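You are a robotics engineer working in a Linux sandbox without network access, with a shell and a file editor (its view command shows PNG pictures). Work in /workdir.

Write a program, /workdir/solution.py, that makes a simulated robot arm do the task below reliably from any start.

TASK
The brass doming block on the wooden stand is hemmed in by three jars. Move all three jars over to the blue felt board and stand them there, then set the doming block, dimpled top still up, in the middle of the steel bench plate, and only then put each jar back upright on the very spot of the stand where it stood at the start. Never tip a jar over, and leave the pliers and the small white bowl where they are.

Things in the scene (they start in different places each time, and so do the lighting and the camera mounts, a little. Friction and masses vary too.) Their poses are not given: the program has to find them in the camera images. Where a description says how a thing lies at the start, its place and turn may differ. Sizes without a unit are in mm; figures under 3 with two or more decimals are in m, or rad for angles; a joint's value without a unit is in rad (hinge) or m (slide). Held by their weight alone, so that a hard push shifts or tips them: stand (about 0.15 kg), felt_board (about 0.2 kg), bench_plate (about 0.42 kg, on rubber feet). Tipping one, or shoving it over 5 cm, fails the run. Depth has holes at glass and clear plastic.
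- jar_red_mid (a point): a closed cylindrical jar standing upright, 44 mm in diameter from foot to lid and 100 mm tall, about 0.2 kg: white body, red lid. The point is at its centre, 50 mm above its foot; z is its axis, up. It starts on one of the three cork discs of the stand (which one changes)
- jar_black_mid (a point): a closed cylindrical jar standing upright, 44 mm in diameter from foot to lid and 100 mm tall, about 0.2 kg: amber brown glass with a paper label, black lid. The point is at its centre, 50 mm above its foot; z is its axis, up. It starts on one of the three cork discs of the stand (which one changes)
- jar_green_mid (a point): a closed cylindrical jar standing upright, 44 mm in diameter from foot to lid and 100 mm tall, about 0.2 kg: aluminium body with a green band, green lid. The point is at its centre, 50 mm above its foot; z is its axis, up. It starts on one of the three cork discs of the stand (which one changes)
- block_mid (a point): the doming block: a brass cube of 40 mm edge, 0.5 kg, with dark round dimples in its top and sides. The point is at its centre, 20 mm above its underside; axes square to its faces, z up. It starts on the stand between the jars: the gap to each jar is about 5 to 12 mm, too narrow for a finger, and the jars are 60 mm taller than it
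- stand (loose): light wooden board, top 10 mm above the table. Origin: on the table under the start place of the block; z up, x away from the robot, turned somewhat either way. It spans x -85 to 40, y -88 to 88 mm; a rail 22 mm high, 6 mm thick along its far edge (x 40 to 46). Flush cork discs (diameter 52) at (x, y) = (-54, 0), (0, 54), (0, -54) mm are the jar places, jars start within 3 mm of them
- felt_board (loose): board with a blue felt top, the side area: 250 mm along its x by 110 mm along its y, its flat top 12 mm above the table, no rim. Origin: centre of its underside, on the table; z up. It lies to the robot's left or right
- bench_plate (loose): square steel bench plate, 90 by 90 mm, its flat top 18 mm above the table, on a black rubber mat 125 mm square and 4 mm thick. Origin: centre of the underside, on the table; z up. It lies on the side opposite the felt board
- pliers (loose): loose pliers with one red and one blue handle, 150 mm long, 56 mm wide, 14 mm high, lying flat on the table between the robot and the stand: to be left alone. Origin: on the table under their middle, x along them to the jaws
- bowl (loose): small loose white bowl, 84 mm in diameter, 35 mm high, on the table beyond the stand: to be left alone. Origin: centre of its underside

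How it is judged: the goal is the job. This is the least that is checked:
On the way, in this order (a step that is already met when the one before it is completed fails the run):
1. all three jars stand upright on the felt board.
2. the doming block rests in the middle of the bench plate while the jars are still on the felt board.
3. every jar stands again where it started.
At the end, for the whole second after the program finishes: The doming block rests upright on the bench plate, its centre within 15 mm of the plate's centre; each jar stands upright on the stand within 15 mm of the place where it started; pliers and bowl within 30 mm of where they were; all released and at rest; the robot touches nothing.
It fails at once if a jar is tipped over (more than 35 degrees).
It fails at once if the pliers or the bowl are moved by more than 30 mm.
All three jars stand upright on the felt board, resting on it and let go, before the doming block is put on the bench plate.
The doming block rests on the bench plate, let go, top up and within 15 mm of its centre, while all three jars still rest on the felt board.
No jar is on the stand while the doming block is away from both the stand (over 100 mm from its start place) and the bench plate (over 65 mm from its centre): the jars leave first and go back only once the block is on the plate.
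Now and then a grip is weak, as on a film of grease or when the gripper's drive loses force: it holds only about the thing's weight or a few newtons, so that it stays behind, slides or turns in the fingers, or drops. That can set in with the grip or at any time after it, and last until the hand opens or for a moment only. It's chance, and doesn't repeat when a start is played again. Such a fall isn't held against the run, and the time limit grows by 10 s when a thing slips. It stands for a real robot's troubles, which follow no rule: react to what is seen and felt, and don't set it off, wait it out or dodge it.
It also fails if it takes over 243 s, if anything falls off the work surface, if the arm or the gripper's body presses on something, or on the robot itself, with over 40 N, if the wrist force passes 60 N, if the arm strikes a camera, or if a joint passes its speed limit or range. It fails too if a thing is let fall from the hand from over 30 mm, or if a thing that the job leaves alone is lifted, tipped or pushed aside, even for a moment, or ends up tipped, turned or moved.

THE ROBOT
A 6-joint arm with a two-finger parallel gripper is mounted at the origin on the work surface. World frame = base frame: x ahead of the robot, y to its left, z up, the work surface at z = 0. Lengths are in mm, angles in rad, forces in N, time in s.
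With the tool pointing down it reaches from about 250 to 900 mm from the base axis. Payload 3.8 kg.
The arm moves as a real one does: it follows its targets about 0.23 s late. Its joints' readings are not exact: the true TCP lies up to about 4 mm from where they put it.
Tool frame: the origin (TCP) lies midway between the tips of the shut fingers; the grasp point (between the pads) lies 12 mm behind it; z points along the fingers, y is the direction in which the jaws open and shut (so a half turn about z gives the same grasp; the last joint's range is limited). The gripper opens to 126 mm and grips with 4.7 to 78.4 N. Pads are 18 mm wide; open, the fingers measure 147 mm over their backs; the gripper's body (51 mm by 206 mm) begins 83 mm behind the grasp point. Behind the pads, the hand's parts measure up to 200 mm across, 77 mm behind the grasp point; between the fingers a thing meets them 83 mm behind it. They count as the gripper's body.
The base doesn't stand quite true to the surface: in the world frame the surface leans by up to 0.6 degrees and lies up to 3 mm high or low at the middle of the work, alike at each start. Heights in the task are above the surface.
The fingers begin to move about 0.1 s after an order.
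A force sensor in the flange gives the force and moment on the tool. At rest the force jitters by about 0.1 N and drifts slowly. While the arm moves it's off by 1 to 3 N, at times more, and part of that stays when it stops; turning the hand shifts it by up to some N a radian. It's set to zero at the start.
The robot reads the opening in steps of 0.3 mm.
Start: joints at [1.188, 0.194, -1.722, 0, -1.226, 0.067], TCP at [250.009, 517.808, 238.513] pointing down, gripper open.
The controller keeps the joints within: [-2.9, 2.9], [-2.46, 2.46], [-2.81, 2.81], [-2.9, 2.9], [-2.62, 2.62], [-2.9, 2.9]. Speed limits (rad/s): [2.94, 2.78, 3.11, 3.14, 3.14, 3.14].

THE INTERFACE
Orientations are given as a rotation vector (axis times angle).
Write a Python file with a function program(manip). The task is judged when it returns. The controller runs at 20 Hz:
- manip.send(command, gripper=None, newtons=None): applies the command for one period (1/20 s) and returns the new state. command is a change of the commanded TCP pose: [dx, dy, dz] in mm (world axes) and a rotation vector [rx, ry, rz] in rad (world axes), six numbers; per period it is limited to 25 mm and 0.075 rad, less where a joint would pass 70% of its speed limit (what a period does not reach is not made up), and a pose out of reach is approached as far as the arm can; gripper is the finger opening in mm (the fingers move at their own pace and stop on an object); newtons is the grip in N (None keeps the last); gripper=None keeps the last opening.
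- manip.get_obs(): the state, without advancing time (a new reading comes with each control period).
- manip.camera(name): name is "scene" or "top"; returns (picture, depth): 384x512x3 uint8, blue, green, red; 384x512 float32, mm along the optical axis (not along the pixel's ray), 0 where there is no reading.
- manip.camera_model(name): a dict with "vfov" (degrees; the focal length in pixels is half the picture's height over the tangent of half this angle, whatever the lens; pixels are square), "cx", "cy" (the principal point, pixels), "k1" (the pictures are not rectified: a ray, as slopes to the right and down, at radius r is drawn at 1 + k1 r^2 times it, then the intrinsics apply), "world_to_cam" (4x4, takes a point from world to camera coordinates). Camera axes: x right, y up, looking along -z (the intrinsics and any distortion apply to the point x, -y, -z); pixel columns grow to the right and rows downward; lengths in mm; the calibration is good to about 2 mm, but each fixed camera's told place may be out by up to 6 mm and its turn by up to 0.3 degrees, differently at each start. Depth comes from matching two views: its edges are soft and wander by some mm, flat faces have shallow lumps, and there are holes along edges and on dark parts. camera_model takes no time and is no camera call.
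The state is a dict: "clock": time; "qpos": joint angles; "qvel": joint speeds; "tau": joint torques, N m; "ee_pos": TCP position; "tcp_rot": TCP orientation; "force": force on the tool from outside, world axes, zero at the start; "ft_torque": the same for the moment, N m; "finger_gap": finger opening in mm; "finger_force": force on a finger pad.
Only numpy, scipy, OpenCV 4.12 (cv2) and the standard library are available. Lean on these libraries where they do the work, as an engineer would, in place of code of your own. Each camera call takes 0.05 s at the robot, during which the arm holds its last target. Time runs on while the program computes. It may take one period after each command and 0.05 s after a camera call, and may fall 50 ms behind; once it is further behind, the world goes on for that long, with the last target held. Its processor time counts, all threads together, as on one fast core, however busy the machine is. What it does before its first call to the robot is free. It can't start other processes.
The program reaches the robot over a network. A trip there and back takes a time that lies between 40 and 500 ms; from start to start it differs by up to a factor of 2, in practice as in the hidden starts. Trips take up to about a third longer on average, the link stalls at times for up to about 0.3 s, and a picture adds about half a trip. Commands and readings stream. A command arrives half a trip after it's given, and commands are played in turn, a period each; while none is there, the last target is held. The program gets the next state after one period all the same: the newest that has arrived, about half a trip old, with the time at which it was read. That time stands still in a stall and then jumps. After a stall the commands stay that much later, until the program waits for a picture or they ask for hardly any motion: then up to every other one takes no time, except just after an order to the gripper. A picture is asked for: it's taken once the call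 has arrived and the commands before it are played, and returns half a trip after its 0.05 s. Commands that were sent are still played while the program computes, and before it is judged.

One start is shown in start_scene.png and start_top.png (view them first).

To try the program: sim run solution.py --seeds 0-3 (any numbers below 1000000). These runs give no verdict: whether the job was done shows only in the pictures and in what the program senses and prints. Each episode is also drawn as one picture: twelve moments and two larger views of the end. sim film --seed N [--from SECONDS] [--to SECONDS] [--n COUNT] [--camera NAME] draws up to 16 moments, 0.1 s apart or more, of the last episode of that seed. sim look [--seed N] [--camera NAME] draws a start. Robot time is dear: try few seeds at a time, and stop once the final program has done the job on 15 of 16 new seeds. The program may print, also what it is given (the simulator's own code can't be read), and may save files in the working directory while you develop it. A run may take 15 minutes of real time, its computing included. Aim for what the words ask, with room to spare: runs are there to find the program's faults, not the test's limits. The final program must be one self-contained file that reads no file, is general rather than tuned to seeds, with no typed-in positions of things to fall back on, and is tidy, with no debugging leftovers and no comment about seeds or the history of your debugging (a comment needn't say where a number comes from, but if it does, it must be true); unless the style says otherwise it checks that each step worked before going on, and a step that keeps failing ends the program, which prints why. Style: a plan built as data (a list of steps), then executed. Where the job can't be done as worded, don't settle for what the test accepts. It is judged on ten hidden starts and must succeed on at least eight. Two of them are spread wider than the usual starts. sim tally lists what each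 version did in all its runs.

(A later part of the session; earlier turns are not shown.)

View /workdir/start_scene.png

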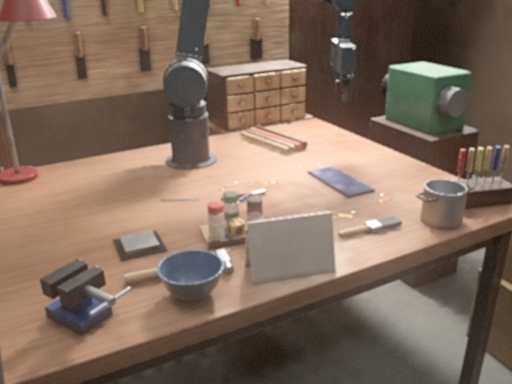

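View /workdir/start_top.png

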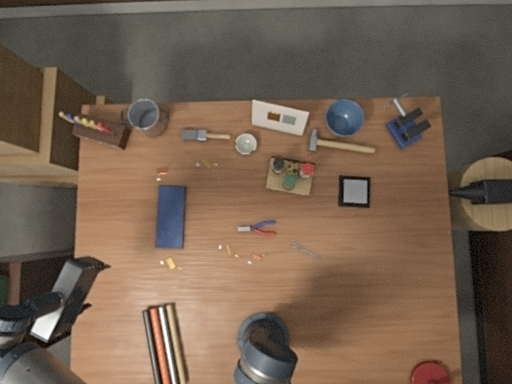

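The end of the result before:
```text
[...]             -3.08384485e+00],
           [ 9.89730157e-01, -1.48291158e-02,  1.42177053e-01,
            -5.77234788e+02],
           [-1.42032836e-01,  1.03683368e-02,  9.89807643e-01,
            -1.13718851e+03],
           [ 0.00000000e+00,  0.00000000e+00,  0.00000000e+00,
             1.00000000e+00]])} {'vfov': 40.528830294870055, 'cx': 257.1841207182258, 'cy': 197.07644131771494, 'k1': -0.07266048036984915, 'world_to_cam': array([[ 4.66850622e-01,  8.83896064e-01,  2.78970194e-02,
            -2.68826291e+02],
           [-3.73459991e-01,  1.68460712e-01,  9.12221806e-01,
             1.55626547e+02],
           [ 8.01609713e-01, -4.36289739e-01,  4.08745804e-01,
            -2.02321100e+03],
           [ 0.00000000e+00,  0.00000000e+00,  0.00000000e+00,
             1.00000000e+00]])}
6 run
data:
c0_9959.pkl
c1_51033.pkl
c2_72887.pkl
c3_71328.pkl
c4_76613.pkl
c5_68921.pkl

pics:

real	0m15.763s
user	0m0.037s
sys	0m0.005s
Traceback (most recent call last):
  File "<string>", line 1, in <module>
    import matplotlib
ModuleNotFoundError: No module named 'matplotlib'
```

```bash
cd /workdir; cat > viz.py <<'E'
import numpy as np, pickle, glob, cv2
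class Cam:
    def __init__(s,m):
        s.f=192/np.tan(np.radians(m['vfov'])/2); s.cx,s.cy,s.k=m['cx'],m['cy'],m['k1']
        T=np.linalg.inv(np.array(m['world_to_cam'])); s.R=T[:3,:3]@np.diag([1,-1,-1]); s.o=T[:3,3]
        v,u=np.mgrid[:384,:512]
        d=np.stack([(u-s.cx)/s.f,(v-s.cy)/s.f],-1); x=d.copy()
        for _ in range(8): x=d/(1+s.k*(x**2).sum(-1,keepdims=True))
        s.rays=np.dstack([x,np.ones((384,512))])@s.R.T
    def cloud(s,D): return s.o+s.rays*D[...,None]
    def proj(s,P):
        c=(P-s.o)@s.R; x=c[...,:2]/c[...,2:]; x=x*(1+s.k*(x**2).sum(-1,keepdims=True))
        return x*s.f+[s.cx,s.cy]
def load(i): return pickle.load(open(glob.glob('data/c%d_*'%i)[0],'rb'))
def avg(fr):
    I=np.mean([f[0] for f in fr],0); D=np.array([f[1] for f in fr]); n=(D>0).sum(0)
    return I.astype(np.uint8), D.sum(0)/np.maximum(n,1)
if __name__=='__main__':
    A=[];B=[];C=[]
    for i in range(6):
        d=load(i); I,D=avg(d['top']); c=Cam(d['top_m']); P=c.cloud(D)
        print(c.o, Cam(d['scene_m']).o)
        A.append(I); C.append(avg(d['scene'])[0])
        z=cv2.applyColorMap(np.clip((P[...,2]+10)*2,0,255).astype(np.uint8),cv2.COLORMAP_TURBO); z[D==0]=0; B.append(z)
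        DD=np.array([f[1] for f in d['top']]); print('temporal',np.median(DD.std(0)[200:300,200:400]), np.std(np.array([f[0] for f in d['top']]).astype(float),0).mean())
    g=lambda A:np.vstack([np.hstack(A[:3]),np.hstack(A[3:])])
    cv2.imwrite('a.png',g(A));cv2.imwrite('b.png',g(B));cv2.imwrite('c.png',g(C))
E
python3 viz.py
```

View /workdir/a.png

View /workdir/b.png

View /workdir/c.png

```text
[ 399.75873495  -11.77229417 1216.49805597] [1801.98256554 -680.30748209  668.17498937]
temporal 2.0107687 2.223876084781038
[ 417.32827753  -22.16254894 1195.40086113] [1799.07323754 -659.22635334  706.72472379]
temporal 1.9784799 2.226078706074562
[ 424.19899262  -11.6693538  1222.79259575] [1817.64446853 -668.39801564  693.74496734]
temporal 2.0350165 2.270936744610061
[ 411.17185753    5.13631288 1221.9883099 ] [1818.42427408 -652.94684412  692.60600494]
temporal 2.0153627 2.297474010379476
[4.09738758e+02 1.47531910e-01 1.20769257e+03] [1805.44759889 -671.30865687  692.51253091]
temporal 1.9609189 2.332932224309891
[ 400.80475872  -24.90402884 1219.77664252] [1815.21657411 -643.31292922  693.59493881]
temporal 2.0297089 2.353433913052349
```

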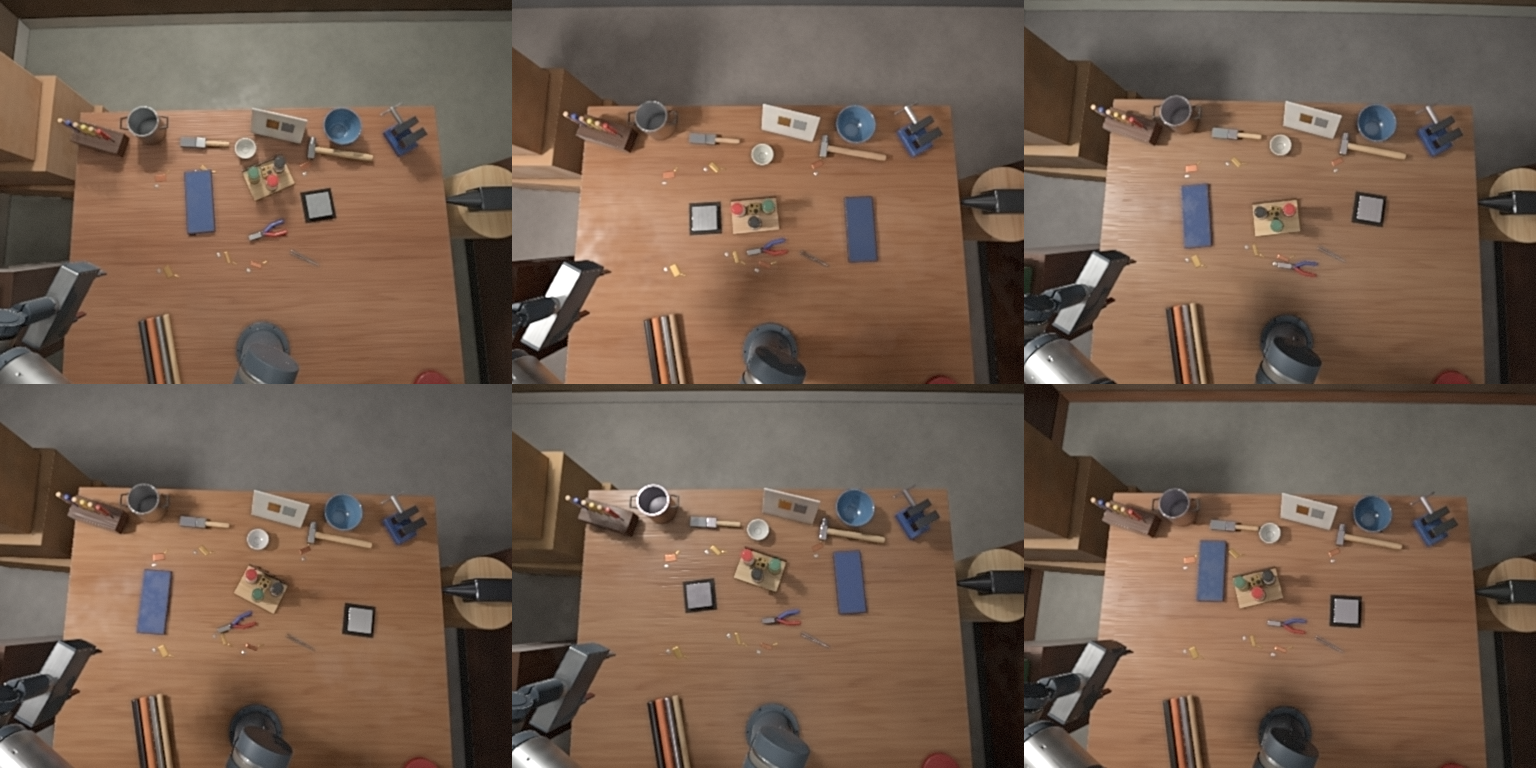

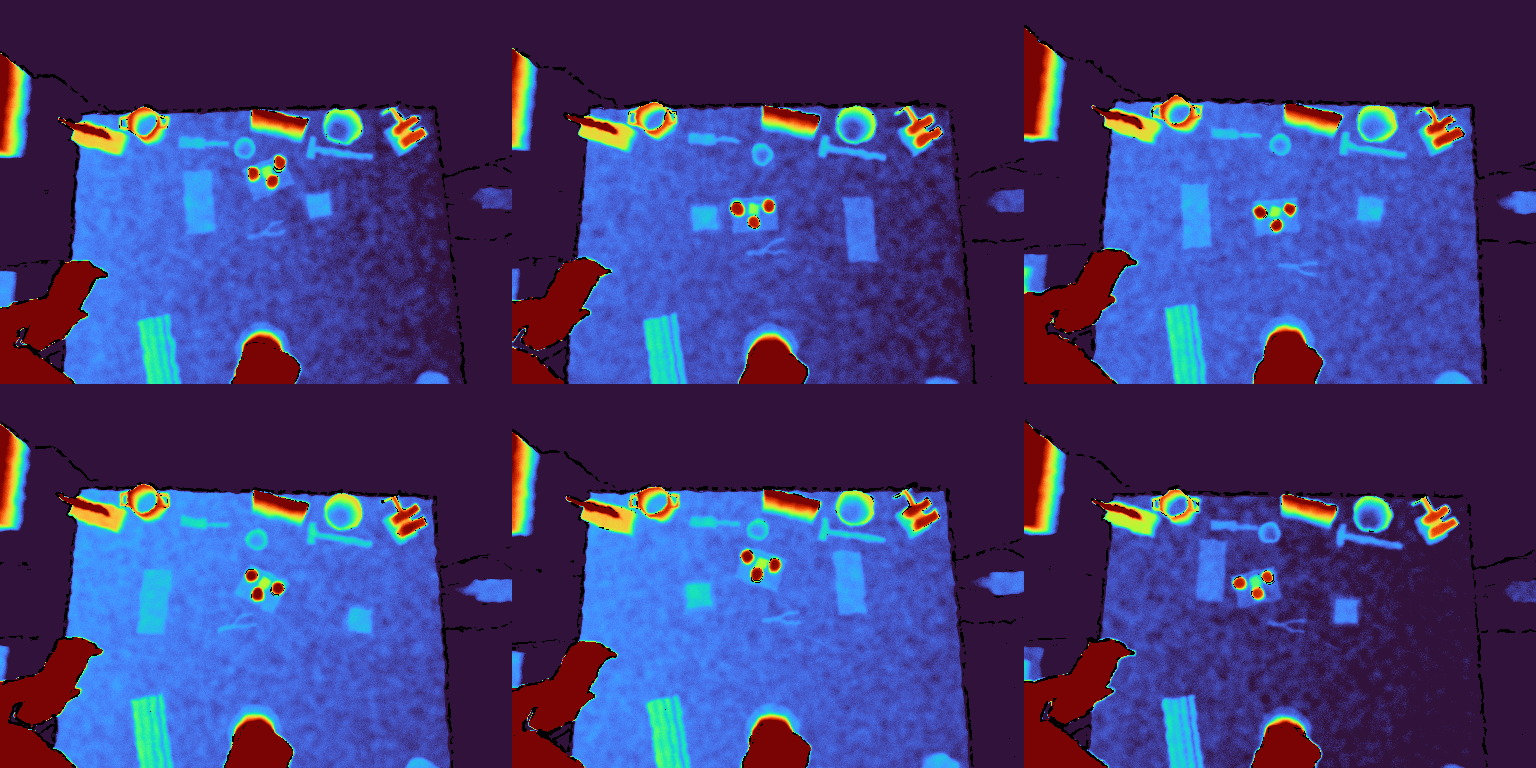

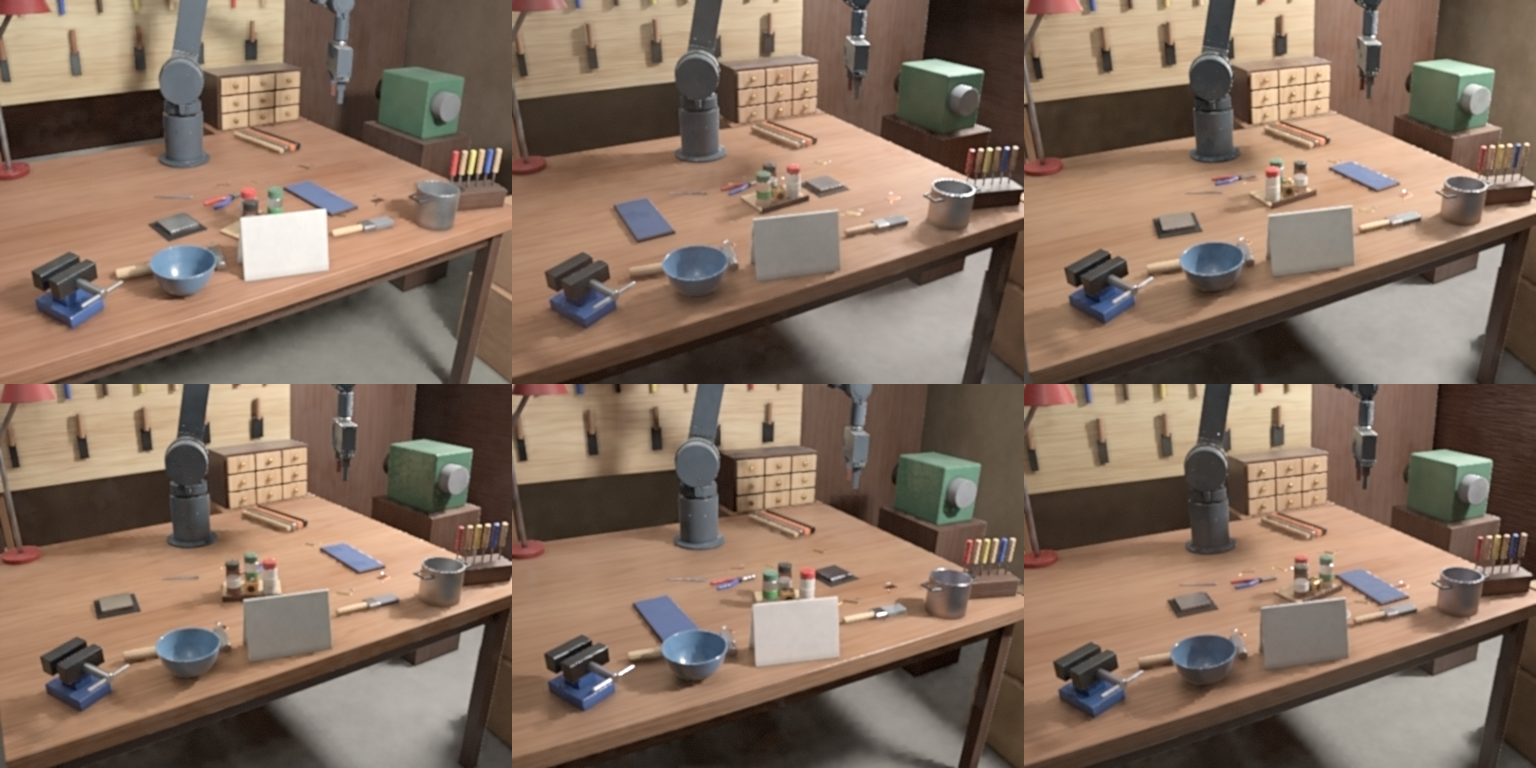

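```bash
cd /workdir; cat > v2.py <<'E'
from viz import *
from scipy.optimize import least_squares
A=[];B=[]
ctr=[(268,178),(243,214),(252,216),(261,204),(249,184),(234,203)]
for i in range(6):
    d=load(i); I,D=avg(d['top']); c=Cam(d['top_m']); P=c.cloud(D)
    m=(D>0)&(P[...,0]>200)&(P[...,0]<850)&(abs(P[...,1])<500)&(abs(P[...,2])<30)
    Q=P[m]; X=np.c_[Q[:,0]-550,Q[:,1],np.ones(len(Q))]
    r=least_squares(lambda p:X@p-Q[:,2],[0,0,0],loss='cauchy',f_scale=2); print(r.x,np.degrees(r.x[:2]),np.median(abs(r.fun)))
    H=P[...,2]-((P[...,0]-550)*r.x[0]+P[...,1]*r.x[1]+r.x[2])
    u,v=ctr[i]; s=np.s_[v-36:v+36,u-36:u+36]
    print(np.percentile(H[s],[50,90,97,99,100]))
    z=cv2.applyColorMap(np.clip((H+10)*2,0,255).astype(np.uint8),cv2.COLORMAP_TURBO); z[D==0]=0
    A.append(cv2.resize(I[s],None,fx=7,fy=7,interpolation=cv2.INTER_CUBIC));B.append(cv2.resize(z[s],None,fx=7,fy=7,interpolation=0))
g=lambda A:np.vstack([np.hstack(A[:3]),np.hstack(A[3:])])
cv2.imwrite('a.png',g(A));cv2.imwrite('b.png',g(B))
E
python3 v2.py
```

View /workdir/a.png

View /workdir/b.png

```text
[0.00357321 0.01431148 1.6943102 ] [0.20473001 0.8199872 ] 1.7293512450327069
[   1.24772337   45.90855874  106.35521865  111.05856223 1215.50906868]
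[0.00286302 0.00989831 0.18257154] [0.16403899 0.56713166] 1.6174740300319654
[   1.8508849    44.79725402  107.49388576  110.80436116 1195.81750333]
[3.60175906e-03 5.12142220e-03 3.81722008e+00] [0.20636559 0.29343588] 1.6960245657703537
[9.86146253e-01 3.77590663e+01 1.07269978e+02 1.11697259e+02
 1.21948824e+03]
[6.91139429e-03 9.37192427e-03 8.43337045e+00] [0.39599372 0.53697171] 1.640650881848746
[9.10707186e-01 4.42552812e+01 1.07961473e+02 1.12171837e+02
 1.21446630e+03]
[3.77696647e-03 8.77361565e-03 6.87191585e+00] [0.21640424 0.50269115] 1.6537798583700458
[5.94888535e-01 4.60179279e+01 1.07362913e+02 1.10771877e+02
 1.20134912e+03]
[ 2.82224242e-03  8.79486013e-03 -5.68337378e+00] [0.16170258 0.50390837] 1.6966230674969758
[1.11522359e+00 4.12114192e+01 1.08033930e+02 1.13790425e+02
 1.22610011e+03]
```

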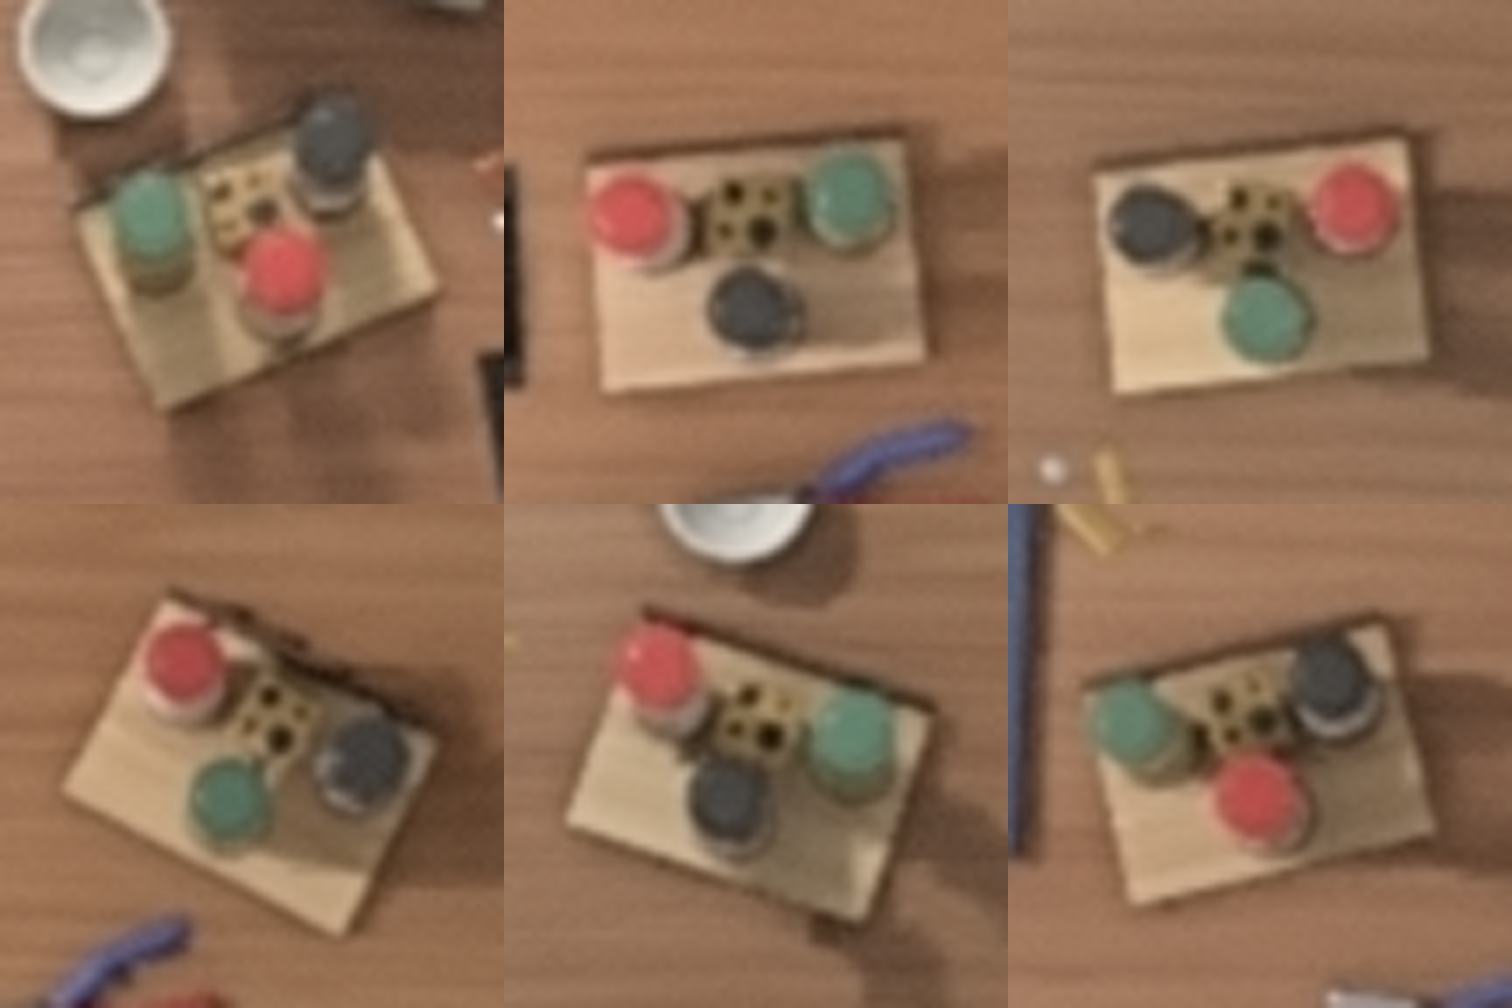

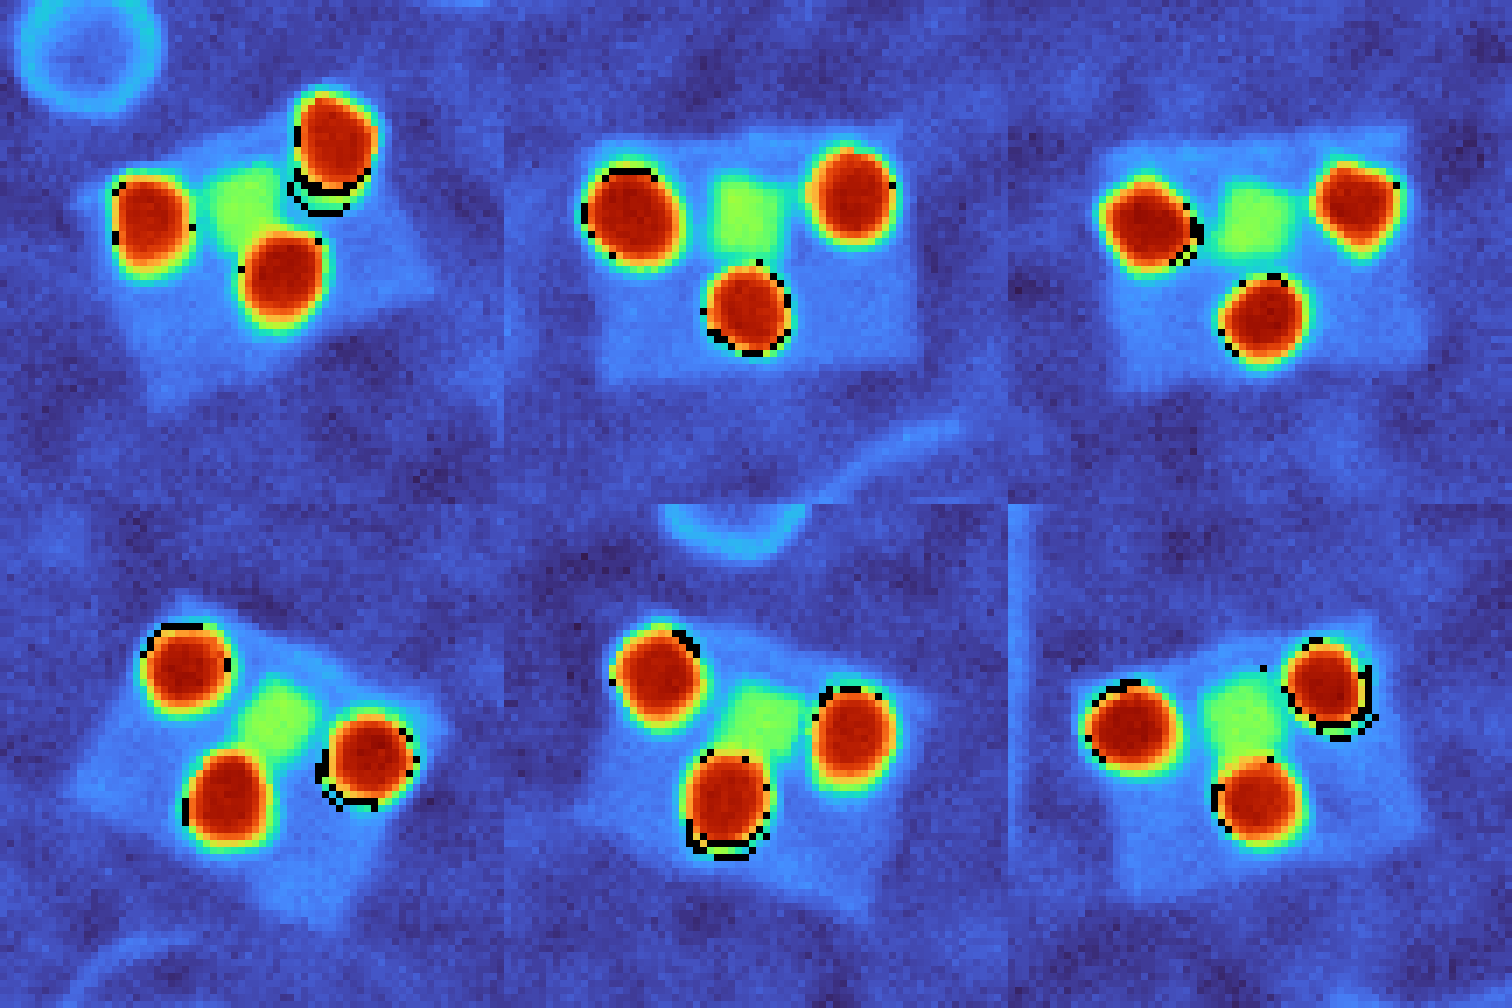

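```bash
cd /workdir; cat > cap2.py <<'E'
import numpy as np, pickle, time, os
from scipy.spatial.transform import Rotation as R
def program(manip):
    log=[]; shots=[]
    o=manip.get_obs(); st={'p':o['ee_pos'].copy(),'r':R.from_rotvec(o['tcp_rot'])}
    def send(c,g=None):
        o=manip.send(c,g); log.append((st['p'].copy(),o)); return o
    def move(p,r,v=250,g=None,wait=25):
        p=np.array(p,float); dp=p-st['p']; dr=(r*st['r'].inv()).as_rotvec()
        n=int(max(np.linalg.norm(dp)/v,np.linalg.norm(dr)/0.8,0.3)*1.5*20)
        s=np.linspace(0,1,n+1); s=np.diff(3*s*s-2*s**3)
        for k in s:
            st['p']=st['p']+k*dp; send(np.r_[k*dp,k*dr],g)
        st['r']=r
        for _ in range(wait): send(np.zeros(6))
    def shot():
        shots.append((log[-1][1] if log else o,[manip.camera('top') for _ in range(2)],manip.camera('scene')))
    down=lambda y:R.from_euler('z',y)*R.from_euler('x',np.pi)
    shot()
    move([550,0,220],down(0),g=70); shot()
    move([620,0,170],R.from_euler('y',-0.9)*down(0)); shot()
    move([620,0,170],R.from_euler('y',-0.9)*down(0),g=0); shot()
    move([620,0,170],R.from_euler('y',-1.3)*down(0),g=70); shot()
    move([550,0,170],down(0));
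    move([550,250,170],down(0),v=100);
    move([550,0,170],down(0),v=150);
    move([550,0,190],down(0),v=30);
    move([550,0,170],down(0),v=8);
    move([400,-250,170],down(1.57)); shot()
    pickle.dump(dict(log=log,shots=shots,top_m=manip.camera_model('top'),scene_m=manip.camera_model('scene')),open('data/g%d.pkl'%len(os.listdir('data')),'wb'))
E
sim run cap2.py --seeds 1; ls data pics
cat > v3.py <<'E'
from viz import *
d=pickle.load(open('data/g6.pkl','rb')); c=Cam(d['top_m']); cs=Cam(d['scene_m'])
A=[];B=[];C=[]
for o,fr,sc in d['shots'][1:]:
    I,D=avg(fr); H=c.cloud(D)[...,2]
    z=cv2.applyColorMap(np.clip((H-100)*1.5,0,255).astype(np.uint8),cv2.COLORMAP_TURBO); z[D==0]=0
    for L,im,cam in((A,I,c),(B,z,c),(C,sc[0],cs)):
        p=cam.proj(o['ee_pos']); u,v=np.round(p).astype(int); dv=20 if cam is c else -20
        q=cv2.resize(im[v-44+dv:v+44+dv,u-44:u+44],None,fx=4,fy=4,interpolation=cv2.INTER_CUBIC)
        cv2.circle(q,tuple(np.round((p-[u-44,v-44+dv]+.5)*4-.5).astype(int)),2,(0,255,0),-1); L.append(q)
cv2.imwrite('a.png',np.vstack([np.hstack(L) for L in(A,B,C)]))
np.set_printoptions(precision=2,suppress=True,linewidth=200)
for p,o in d['log'][::5]: print(round(o['clock'],2),p,o['ee_pos']-p,o['force'],o['ft_torque']*10,round(o['finger_gap'],1),round(o['finger_force'],1))
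E
python3 v3.py
```

View /workdir/a.png

```text
seed 1: ran (43.26 s, 0.05 s of it while the program computed)
  peaks (forces smoothed over 0.04 s; joint_speed as a share of its limit): {'wrist_N': 0.83, 'joint_speed': 0.7}
seed 1 drawn, picture: /workdir/pics/film_7_1.png
1 run
data:
c0_9959.pkl
c1_51033.pkl
c2_72887.pkl
c3_71328.pkl
c4_76613.pkl
c5_68921.pkl
g6.pkl

pics:
film_7_1.png
1.02 [249.96 517.   237.61] [0.03 0.85 0.55] [-0.4   0.16 -0.31] [ 0.   -0.07  0.03] 126.2 0.0
1.27 [255.85 506.84 237.27] [-5.85 11.01  0.91] [-0.21  0.07  0.06] [ 0.02 -0.01  0.03] 126.2 0.0
1.51 [269.17 483.9  236.48] [-18.86  33.95   2.99] [-0.38  0.47  0.05] [0.19 0.27 0.  ] 87.0 0.0
1.77 [288.65 450.33 235.34] [-30.52  53.54   4.  ] [-0.83  1.21 -0.3 ] [0.17 0.14 0.16] 70.0 0.0
2.03 [313.04 408.31 233.91] [-40.02  70.09   3.55] [-0.19  1.32 -0.14] [0.22 0.09 0.16] 70.0 0.0
2.28 [341.07 360.   232.26] [-47.61  83.48   3.92] [-0.1   0.97  0.64] [0.16 0.14 0.1 ] 70.0 0.0
2.52 [371.5  307.57 230.48] [-53.99  94.64   4.33] [-1.35  1.06  0.73] [0.14 0.13 0.18] 70.0 0.0
2.77 [403.06 253.19 228.63] [-57.36 100.52   4.6 ] [-2.23  0.12  0.96] [0.06 0.14 0.12] 70.0 0.0
3.02 [434.5  199.02 226.78] [-58.42 102.35   4.7 ] [-1.38 -0.82  0.22] [0.07 0.02 0.07] 70.0 0.0
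3.27 [464.55 147.24 225.02] [-58.16 101.87   4.75] [-2.76  0.06 -0.48] [-0.03  0.08  0.07] 70.0 0.0
3.52 [491.95 100.02 223.41] [-54.98  92.75   5.78] [-3.92 -0.02  0.03] [ 0.03 -0.03  0.02] 70.0 0.0
3.77 [515.46  59.51 222.03] [-51.04  81.49   4.59] [-3.02  0.1  -0.18] [-0.13  0.18 -0.06] 70.0 0.0
4.03 [533.81  27.89 220.95] [-42.73  66.99   4.3 ] [-5.61 -0.17 -0.71] [-0.15  0.22 -0.1 ] 70.0 0.0
4.28 [545.74   7.34 220.25] [-32.01  48.2    3.82] [-3.42  0.14 -0.13] [-0.15  0.14 -0.06] 70.0 0.0
4.53 [550.  -0. 220.] [-15.56  26.17   2.54] [-3.13  0.64 -0.17] [-0.15  0.14 -0.1 ] 70.0 0.0
4.78 [550.  -0. 220.] [-3.41  7.69  0.94] [-4.33  0.2   0.63] [-0.21  0.06 -0.11] 70.0 0.0
5.03 [550.  -0. 220.] [0.6  1.53 0.86] [-4.6  -0.02  0.13] [-0.04  0.21 -0.17] 70.0 0.0
5.28 [550.  -0. 220.] [0.53 0.91 0.97] [-4.3   0.64  0.48] [ 0.04  0.33 -0.16] 70.0 0.0
5.5 [550.  -0. 220.] [0.34 0.7  0.9 ] [-4.6   0.17  0.32] [ 0.06  0.17 -0.12] 70.0 0.0
5.78 [550.  -0. 220.] [0.25 0.56 0.87] [-4.62  0.34  0.26] [ 0.03  0.17 -0.17] 70.0 0.0
7.17 [554.33  -0.   216.9 ] [-4.11  0.56  3.98] [-4.91  0.2   0.36] [-0.    0.22 -0.26] 70.0 0.0
7.42 [565.39  -0.   209.01] [-12.91   0.71  11.26] [-5.08 -0.1   0.06] [ 0.02  0.01 -0.19] 70.0 0.0
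7.67 [580.24  -0.   198.4 ] [-22.04  -0.61  15.6 ] [-4.95 -0.84  0.15] [ 0.08  1.   -0.23] 70.0 0.0
7.93 [595.97  -0.   187.16] [-24.71  -3.78  17.99] [-5.29 -0.63  0.44] [-0.05  2.5  -0.38] 70.0 0.0
8.17 [609.65  -0.   177.39] [-25.08  -4.89  17.48] [-5.81 -0.43 -1.19] [ 0.16  4.5  -0.24] 70.0 0.0
8.43 [618.37  -0.   171.16] [-16.61  -9.93  14.78] [-5.86  0.25 -2.05] [ 0.    5.76 -0.45] 70.0 0.0
8.68 [620.  -0. 170.] [ -8.78 -13.77  13.84] [-7.05 -0.24 -2.97] [ 0.33  6.92 -0.33] 70.0 0.0
8.92 [620.  -0. 170.] [ -0.02 -17.12  22.25] [-7.26  0.29 -2.67] [ 0.38  6.74 -0.22] 70.0 0.0
9.18 [620.  -0. 170.] [  0.14 -16.79  23.58] [-5.84 -0.39 -2.49] [ 0.28  7.07 -0.34] 70.0 0.0
9.42 [620.  -0. 170.] [ -0.65 -14.82  24.07] [-6.47  0.12 -2.65] [ 0.31  7.17 -0.25] 70.0 0.0
9.68 [620.  -0. 170.] [ -0.94 -14.57  24.5 ] [-6.22  0.01 -2.51] [ 0.37  7.12 -0.27] 70.0 0.0
11.04 [620.  -0. 170.] [ -1.09 -14.56  24.45] [-6.32 -0.41 -2.46] [ 0.35  7.13 -0.27] 70.0 0.0
11.28 [620.  -0. 170.] [ -1.09 -14.58  24.44] [-6.   -0.36 -2.21] [ 0.24  7.05 -0.25] 67.5 0.0
11.54 [620.  -0. 170.] [ -1.07 -14.56  24.47] [-6.38  0.03 -2.31] [ 0.32  7.09 -0.19] 14.1 0.0
11.79 [620.  -0. 170.] [ -1.09 -14.57  24.46] [-6.15 -0.36 -2.47] [ 0.34  7.1  -0.29] 0.3 0.0
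12.04 [620.  -0. 170.] [ -1.09 -14.55  24.44] [-5.77 -0.41 -2.26] [ 0.26  7.1  -0.21] 0.3 0.0
12.28 [620.  -0. 170.] [ -1.1  -14.56  24.44] [-5.99 -0.22 -2.37] [ 0.36  7.09 -0.19] 0.3 0.0
12.53 [620.  -0. 170.] [ -1.08 -14.56  24.46] [-6.25 -0.31 -2.55] [ 0.27  7.12 -0.31] 0.3 0.0
13.97 [620.  -0. 170.] [ -1.09 -14.56  24.45] [-6.44 -0.37 -2.57] [ 0.37  7.07 -0.25] 0.3 0.0
14.22 [620.  -0. 170.] [ -1.1  -14.41  25.56] [-5.56 -0.15 -3.24] [ 0.33  7.44 -0.09] 12.9 0.0
14.47 [620.  -0. 170.] [ -3.13 -23.97  44.01] [-6.16  1.08 -2.4 ] [ 0.1   6.78 -0.33] 65.0 0.0
14.72 [620.   0. 170.] [ -6.77 -34.57  49.14] [-6.19 -0.2  -2.46] [ 0.05  7.66 -0.3 ] 70.0 0.0
14.96 [620.   0. 170.] [ -5.55 -37.88  51.86] [-6.66  0.23 -3.13] [ 0.02  7.68 -0.21] 70.0 0.0
15.19 [620.   0. 170.] [ -5.69 -37.64  51.79] [-6.72 -0.44 -3.59] [-0.01  8.15 -0.3 ] 70.0 0.0
15.46 [620.   0. 170.] [ -2.35 -34.07  55.7 ] [-6.19 -0.72 -2.81] [ 0.11  7.83 -0.31] 70.0 0.0
15.69 [620.   0. 170.] [ -1.9  -33.11  56.17] [-6.3  -0.57 -3.61] [ 0.13  7.95 -0.35] 70.0 0.0
17.12 [618.62   0.   170.  ] [ -0.24 -33.04  56.52] [-7.06 -0.57 -3.48] [ 0.1   7.88 -0.35] 70.0 0.0
17.39 [613.54   0.   170.  ] [  6.03 -32.39  57.96] [-6.77 -1.08 -4.17] [-0.08  8.44 -0.45] 70.0 0.0
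17.64 [605.61   0.   170.  ] [ 18.59 -31.32  63.65] [-6.78  0.1  -3.67] [-0.05  8.01 -0.2 ] 70.0 0.0
17.89 [595.78   0.   170.  ] [ 32.7  -34.17  69.07] [-6.1   0.25 -2.58] [-0.11  7.66 -0.32] 70.0 0.0
18.13 [585.   0. 170.] [ 44.03 -29.65  71.  ] [-6.24 -0.29 -3.15] [-0.18  7.92 -0.27] 70.0 0.0
18.38 [574.22   0.   170.  ] [ 56.83 -20.28  77.92] [-5.82 -0.78 -2.68] [-0.48  7.37 -0.37] 70.0 0.0
18.64 [564.39   0.   170.  ] [ 60.37 -13.49  83.71] [-4.99 -0.31 -1.36] [-0.26  6.02  0.03] 70.0 0.0
18.89 [556.46   0.   170.  ] [ 56.6  -22.86  80.3 ] [-6.01 -0.14 -0.4 ] [-0.65  4.46 -0.21] 70.0 0.0
19.14 [551.38   0.   170.  ] [ 48.26 -35.05  73.34] [-4.94 -1.07 -1.18] [-1.3   3.21 -0.2 ] 70.0 0.0
19.39 [550.  -0. 170.] [ 40.27 -40.43  68.68] [-3.95 -1.6  -1.44] [-1.75  2.24 -0.34] 70.0 0.0
19.63 [550.  -0. 170.] [ 34.94 -42.78  65.78] [-4.71 -0.38 -1.13] [-1.93  1.57 -0.17] 70.0 0.0
19.89 [550.  -0. 170.] [ 32.06 -47.1   63.96] [-4.43 -0.29 -1.51] [-2.12  1.42 -0.3 ] 70.0 0.0
20.13 [550.  -0. 170.] [ 31.82 -48.18  63.95] [-4.75 -0.55 -1.06] [-1.98  1.39 -0.27] 70.0 0.0
20.38 [550.  -0. 170.] [ 31.87 -48.31  63.76] [-4.2  -0.36 -1.03] [-2.11  1.33 -0.29] 70.0 0.0
20.62 [550.     0.13 170.  ] [ 31.91 -48.48  63.73] [-4.6  -0.65 -1.73] [-1.99  1.39 -0.26] 70.0 0.0
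20.89 [550.     4.54 170.  ] [ 31.92 -52.89  63.71] [-4.75 -0.45 -1.33] [-2.06  1.31 -0.33] 70.0 0.0
21.14 [550.    14.56 170.  ] [ 31.93 -62.91  63.72] [-4.6  -0.97 -1.39] [-2.07  1.35 -0.35] 70.0 0.0
21.39 [550.    29.28 170.  ] [ 32.19 -74.49  63.73] [-5.11 -1.09 -0.86] [-2.36  1.29 -0.29] 70.0 0.0
21.63 [550.    47.82 170.  ] [ 32.28 -80.11  62.47] [-4.55 -1.47 -1.13] [-2.17  1.24 -0.31] 70.0 0.0
21.89 [550.   69.3 170. ] [ 31.89 -84.99  63.53] [-5.69 -1.97 -1.06] [-2.22  1.31 -0.52] 70.0 0.0
22.14 [550.    92.83 170.  ] [ 31.93 -89.55  63.65] [-4.31 -0.46 -1.65] [-2.12  1.42 -0.29] 70.0 0.0
22.39 [550.  117.5 170. ] [ 31.94 -92.5   63.57] [-4.48 -0.81 -0.89] [-2.09  1.3  -0.27] 70.0 0.0
22.64 [550.   142.45 170.  ] [ 31.92 -93.83  63.4 ] [-5.13 -1.88 -0.32] [-2.06  1.31 -0.3 ] 70.0 0.0
22.89 [550.   166.77 170.  ] [ 31.1  -98.24  62.48] [-3.98 -0.18 -1.14] [-1.95  1.24 -0.26] 70.0 0.0
23.14 [550.   189.58 170.  ] [  29.47 -108.19   60.44] [-4.37 -1.08 -1.13] [-2.07  1.24 -0.28] 70.0 0.0
23.39 [550. 210. 170.] [  28.1  -116.68   58.52] [-4.56 -1.26 -1.16] [-2.18  1.28 -0.31] 70.0 0.0
23.63 [550.   227.12 170.  ] [  27.1  -123.12   57.27] [-4.76 -1.54 -1.22] [-2.11  1.24 -0.35] 70.0 0.0
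23.88 [550.   240.06 170.  ] [  26.43 -126.32   56.53] [-4.39 -0.76 -1.42] [-2.11  1.34 -0.26] 70.0 0.0
24.14 [550.   247.94 170.  ] [  26.   -125.87   55.83] [-4.87 -0.6  -0.86] [-2.11  1.32 -0.29] 70.0 0.0
24.39 [550. 250. 170.] [  25.33 -122.05   52.74] [-4.65 -1.03 -1.52] [-2.09  1.25 -0.23] 70.0 0.0
24.64 [550. 250. 170.] [  25.11 -118.68   51.84] [-3.66 -1.14 -1.55] [-2.1   1.22 -0.28] 70.0 0.0
24.88 [550. 250. 170.] [  25.07 -117.85   51.68] [-4.26 -1.22 -0.94] [-2.13  1.26 -0.32] 70.0 0.0
25.14 [550. 250. 170.] [  25.08 -117.79   51.64] [-3.91 -1.29 -0.75] [-2.16  1.21 -0.25] 70.0 0.0
25.38 [550. 250. 170.] [  25.06 -117.76   51.63] [-3.91 -1.29 -0.78] [-2.21  1.19 -0.28] 70.0 0.0
25.64 [550.  249.7 170. ] [  25.06 -117.43   51.62] [-3.79 -1.24 -0.78] [-2.14  1.24 -0.24] 70.0 0.0
25.89 [550.   240.06 170.  ] [  25.05 -107.78   51.6 ] [-3.95 -1.07 -0.86] [-2.15  1.26 -0.22] 70.0 0.0
26.14 [550.   219.02 170.  ] [ 25.07 -86.75  51.64] [-3.77 -1.27 -1.05] [-2.15  1.24 -0.27] 70.0 0.0
26.39 [550.   189.58 170.  ] [ 25.85 -69.62  49.86] [-4.81 -0.57 -1.57] [-1.91  1.38 -0.14] 70.0 0.0
26.63 [550.   154.74 170.  ] [ 25.05 -59.18  48.14] [-4.53 -0.34 -1.1 ] [-2.02  1.22 -0.09] 70.0 0.0
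26.8 [550.  117.5 170. ] [ 24.77 -42.18  49.51] [-4.82 -1.09 -0.5 ] [-2.02  1.23 -0.22] 70.0 0.0
27.14 [550.    80.86 170.  ] [ 22.81 -51.49  49.97] [-4.28 -1.21 -1.2 ] [-2.33  1.23 -0.29] 70.0 0.0
27.38 [550.    47.82 170.  ] [ 22.32 -46.26  51.65] [-4.36  0.54 -0.52] [-1.84  1.31  0.  ] 70.0 0.0
27.64 [550.    21.38 170.  ] [ 24.6  -55.69  51.4 ] [-3.37 -0.24 -2.01] [-2.2   1.24 -0.1 ] 70.0 0.0
27.89 [550.     4.54 170.  ] [ 24.99 -71.52  51.3 ] [-3.96 -0.16 -1.83] [-2.17  1.33 -0.07] 70.0 0.0
28.13 [550.   0. 170.] [ 25.13 -92.86  51.42] [-3.56 -0.11 -0.8 ] [-2.27  1.27 -0.17] 70.0 0.0
28.35 [550.   0. 170.] [  25.18 -108.91   51.47] [-3.53 -1.   -0.95] [-2.39  1.22 -0.31] 70.0 0.0
28.63 [550.   0. 170.] [  25.13 -116.96   51.54] [-4.32 -0.56 -1.46] [-2.3   1.39 -0.22] 70.0 0.0
28.88 [550.   0. 170.] [  25.17 -117.58   51.65] [-4.2  -0.49 -1.69] [-2.13  1.44 -0.19] 70.0 0.0
29.12 [550.   0. 170.] [  25.16 -117.81   51.6 ] [-3.86  0.17 -1.67] [-2.2   1.36 -0.13] 70.0 0.0
29.39 [550.     0.   170.14] [  25.16 -117.91   51.46] [-3.67  0.07 -1.29] [-2.15  1.3  -0.03] 70.0 0.0
29.62 [550.     0.   174.32] [  25.16 -117.93   47.25] [-4.02 -0.05 -1.8 ] [-2.16  1.31 -0.13] 70.0 0.0
29.88 [550.     0.   181.49] [  24.98 -117.75   40.57] [-4.15 -0.4  -1.91] [-2.16  1.38 -0.18] 70.0 0.0
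30.14 [550.     0.   187.92] [  24.99 -117.38   37.04] [-4.55 -0.65 -1.61] [-2.21  1.34 -0.19] 70.0 0.0
30.38 [550.  -0. 190.] [  25.02 -117.81   42.86] [-3.9  -0.24 -1.16] [-2.22  1.31 -0.14] 70.0 0.0
30.64 [550.  -0. 190.] [  25.16 -118.1    49.89] [-4.59 -0.86 -1.5 ] [-2.1   1.4  -0.19] 70.0 0.0
30.89 [550.  -0. 190.] [  24.98 -118.07   51.14] [-4.   -0.46 -1.37] [-2.13  1.42 -0.16] 70.0 0.0
31.13 [550.  -0. 190.] [  24.97 -118.06   51.35] [-3.97 -0.54 -1.51] [-2.18  1.34 -0.24] 70.0 0.0
31.38 [550.  -0. 190.] [  25.   -118.11   51.44] [-3.9  -1.36 -1.67] [-2.11  1.3  -0.24] 70.0 0.0
31.63 [550.    -0.   189.99] [  25.01 -118.12   51.48] [-4.19 -0.66 -1.25] [-2.15  1.31 -0.21] 70.0 0.0
31.89 [550.    -0.   189.63] [  24.99 -118.1    51.84] [-4.2  -0.85 -1.56] [-2.18  1.35 -0.21] 70.0 0.0
32.13 [550.    -0.   188.81] [  25.01 -118.11   52.66] [-4.14 -0.92 -1.4 ] [-2.21  1.38 -0.25] 70.0 0.0
32.38 [550.   -0.  187.6] [  24.98 -118.11   53.84] [-4.25 -0.89 -1.68] [-2.22  1.37 -0.21] 70.0 0.0
32.63 [550.    -0.   186.08] [  24.99 -118.09   55.38] [-4.33 -1.05 -1.52] [-2.2   1.34 -0.3 ] 70.0 0.0
32.87 [550.    -0.   184.33] [  25.22 -118.24   57.13] [-4.06 -0.61 -1.39] [-2.09  1.47 -0.24] 70.0 0.0
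33.13 [550.    -0.   182.41] [  25.72 -118.71   57.61] [-4.33 -1.42 -1.54] [-2.15  1.41 -0.28] 70.0 0.0
33.39 [550.    -0.   180.41] [  25.01 -118.54   56.14] [-3.97 -1.29 -1.18] [-2.04  1.21 -0.33] 70.0 0.0
33.64 [550.    -0.   178.38] [  24.64 -119.05   55.01] [-4.48 -1.13 -0.24] [-2.15  1.19 -0.26] 70.0 0.0
33.88 [550.    -0.   176.42] [  24.55 -119.14   54.92] [-4.86 -1.13 -1.17] [-2.14  1.24 -0.19] 70.0 0.0
34.12 [550.   -0.  174.6] [  24.47 -119.23   54.73] [-3.96 -1.25 -0.95] [-2.19  1.26 -0.25] 70.0 0.0
34.39 [550.    -0.   172.97] [  24.74 -118.87   54.5 ] [-4.65 -1.01 -0.47] [-2.02  1.11 -0.3 ] 70.0 0.0
34.62 [550.    -0.   171.63] [  24.81 -118.74   54.22] [-4.34 -0.98  0.16] [-2.23  1.17 -0.23] 70.0 0.0
34.88 [550.    -0.   170.65] [  24.88 -118.72   53.62] [-4.23 -0.88 -0.59] [-2.19  1.24 -0.21] 70.0 0.0
35.12 [550.   -0.  170.1] [  24.87 -118.68   52.97] [-4.22 -1.08 -0.42] [-2.25  1.13 -0.16] 70.0 0.0
35.39 [550.  -0. 170.] [  24.88 -118.69   52.03] [-4.45 -0.82 -0.72] [-2.2   1.24 -0.26] 70.0 0.0
35.63 [550.  -0. 170.] [  24.87 -118.67   51.57] [-4.4  -1.25 -0.7 ] [-2.2   1.2  -0.28] 70.0 0.0
35.88 [550.  -0. 170.] [  24.89 -118.68   51.51] [-4.22 -0.67 -0.58] [-2.2   1.15 -0.24] 70.0 0.0
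36.14 [550.  -0. 170.] [  24.91 -118.67   51.49] [-4.98 -1.1  -0.34] [-2.52  1.31 -0.23] 70.0 0.0
36.39 [550.  -0. 170.] [  25.06 -117.91   51.48] [-4.6  -1.02 -0.51] [-2.18  1.1  -0.21] 70.0 0.0
36.63 [549.48  -0.87 170.  ] [  25.59 -117.03   51.49] [-5.18 -0.7  -0.45] [-2.24  1.21 -0.19] 70.0 0.0
36.89 [543.97 -10.05 170.  ] [  31.08 -107.86   51.47] [-4.85 -0.89 -0.56] [-2.3   1.17 -0.25] 70.0 0.0
37.12 [533.39 -27.68 170.  ] [ 41.59 -90.24  51.  ] [-4.13 -0.46 -1.21] [-1.78  1.14 -0.17] 70.0 0.0
37.38 [518.89 -51.84 170.  ] [ 47.74 -74.23  48.43] [-2.94  0.77 -1.47] [-2.26  1.22 -0.02] 70.0 0.0
37.64 [501.63 -80.62 170.  ] [ 55.45 -63.    49.2 ] [-2.44 -0.36 -1.27] [-2.39  0.84 -0.16] 70.0 0.0
37.89 [ 482.75 -112.09  170.  ] [ 60.7  -54.52  48.27] [-2.05 -0.77 -0.12] [-2.72  0.48 -0.  ] 70.0 0.0
38.14 [ 463.4  -144.33  170.  ] [ 65.02 -47.98  46.76] [-2.88 -0.9  -0.77] [-3.17  0.32  0.08] 70.0 0.0
38.39 [ 444.75 -175.41  170.  ] [ 69.3  -42.43  44.96] [-0.52 -1.16 -1.03] [-3.6   0.08 -0.17] 70.0 0.0
38.64 [ 427.95 -203.42  170.  ] [ 74.09 -37.77  43.18] [ 0.68  0.32 -1.82] [-3.95 -0.17 -0.13] 70.0 0.0
38.88 [ 414.14 -226.43  170.  ] [ 79.74 -33.52  41.87] [ 0.83 -0.86 -1.84] [-4.35 -0.44 -0.11] 70.0 0.0
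39.12 [ 404.48 -242.53  170.  ] [ 83.98 -33.69  40.91] [ 1.59  0.51 -1.73] [-4.77 -0.51 -0.3 ] 70.0 0.0
39.38 [ 400.13 -249.78  170.  ] [ 85.71 -38.84  40.5 ] [ 1.44  1.31 -1.88] [-4.86 -0.76 -0.25] 70.0 0.0
39.63 [ 400. -250.  170.] [ 84.53 -46.49  40.25] [ 2.16  0.57 -1.7 ] [-5.16 -0.89 -0.27] 70.0 0.0
39.85 [ 400. -250.  170.] [ 82.79 -52.33  41.5 ] [ 1.18  0.92 -2.  ] [-5.24 -0.91 -0.18] 70.0 0.0
40.14 [ 400. -250.  170.] [ 81.89 -54.28  42.31] [ 1.99  1.26 -1.88] [-5.14 -0.95 -0.28] 70.0 0.0
40.39 [ 400. -250.  170.] [ 81.94 -54.51  42.4 ] [ 1.77  1.34 -1.41] [-5.09 -0.98 -0.29] 70.0 0.0
40.64 [ 400. -250.  170.] [ 81.93 -54.56  42.41] [ 2.03  1.38 -1.75] [-5.08 -1.04 -0.3 ] 70.0 0.0
```

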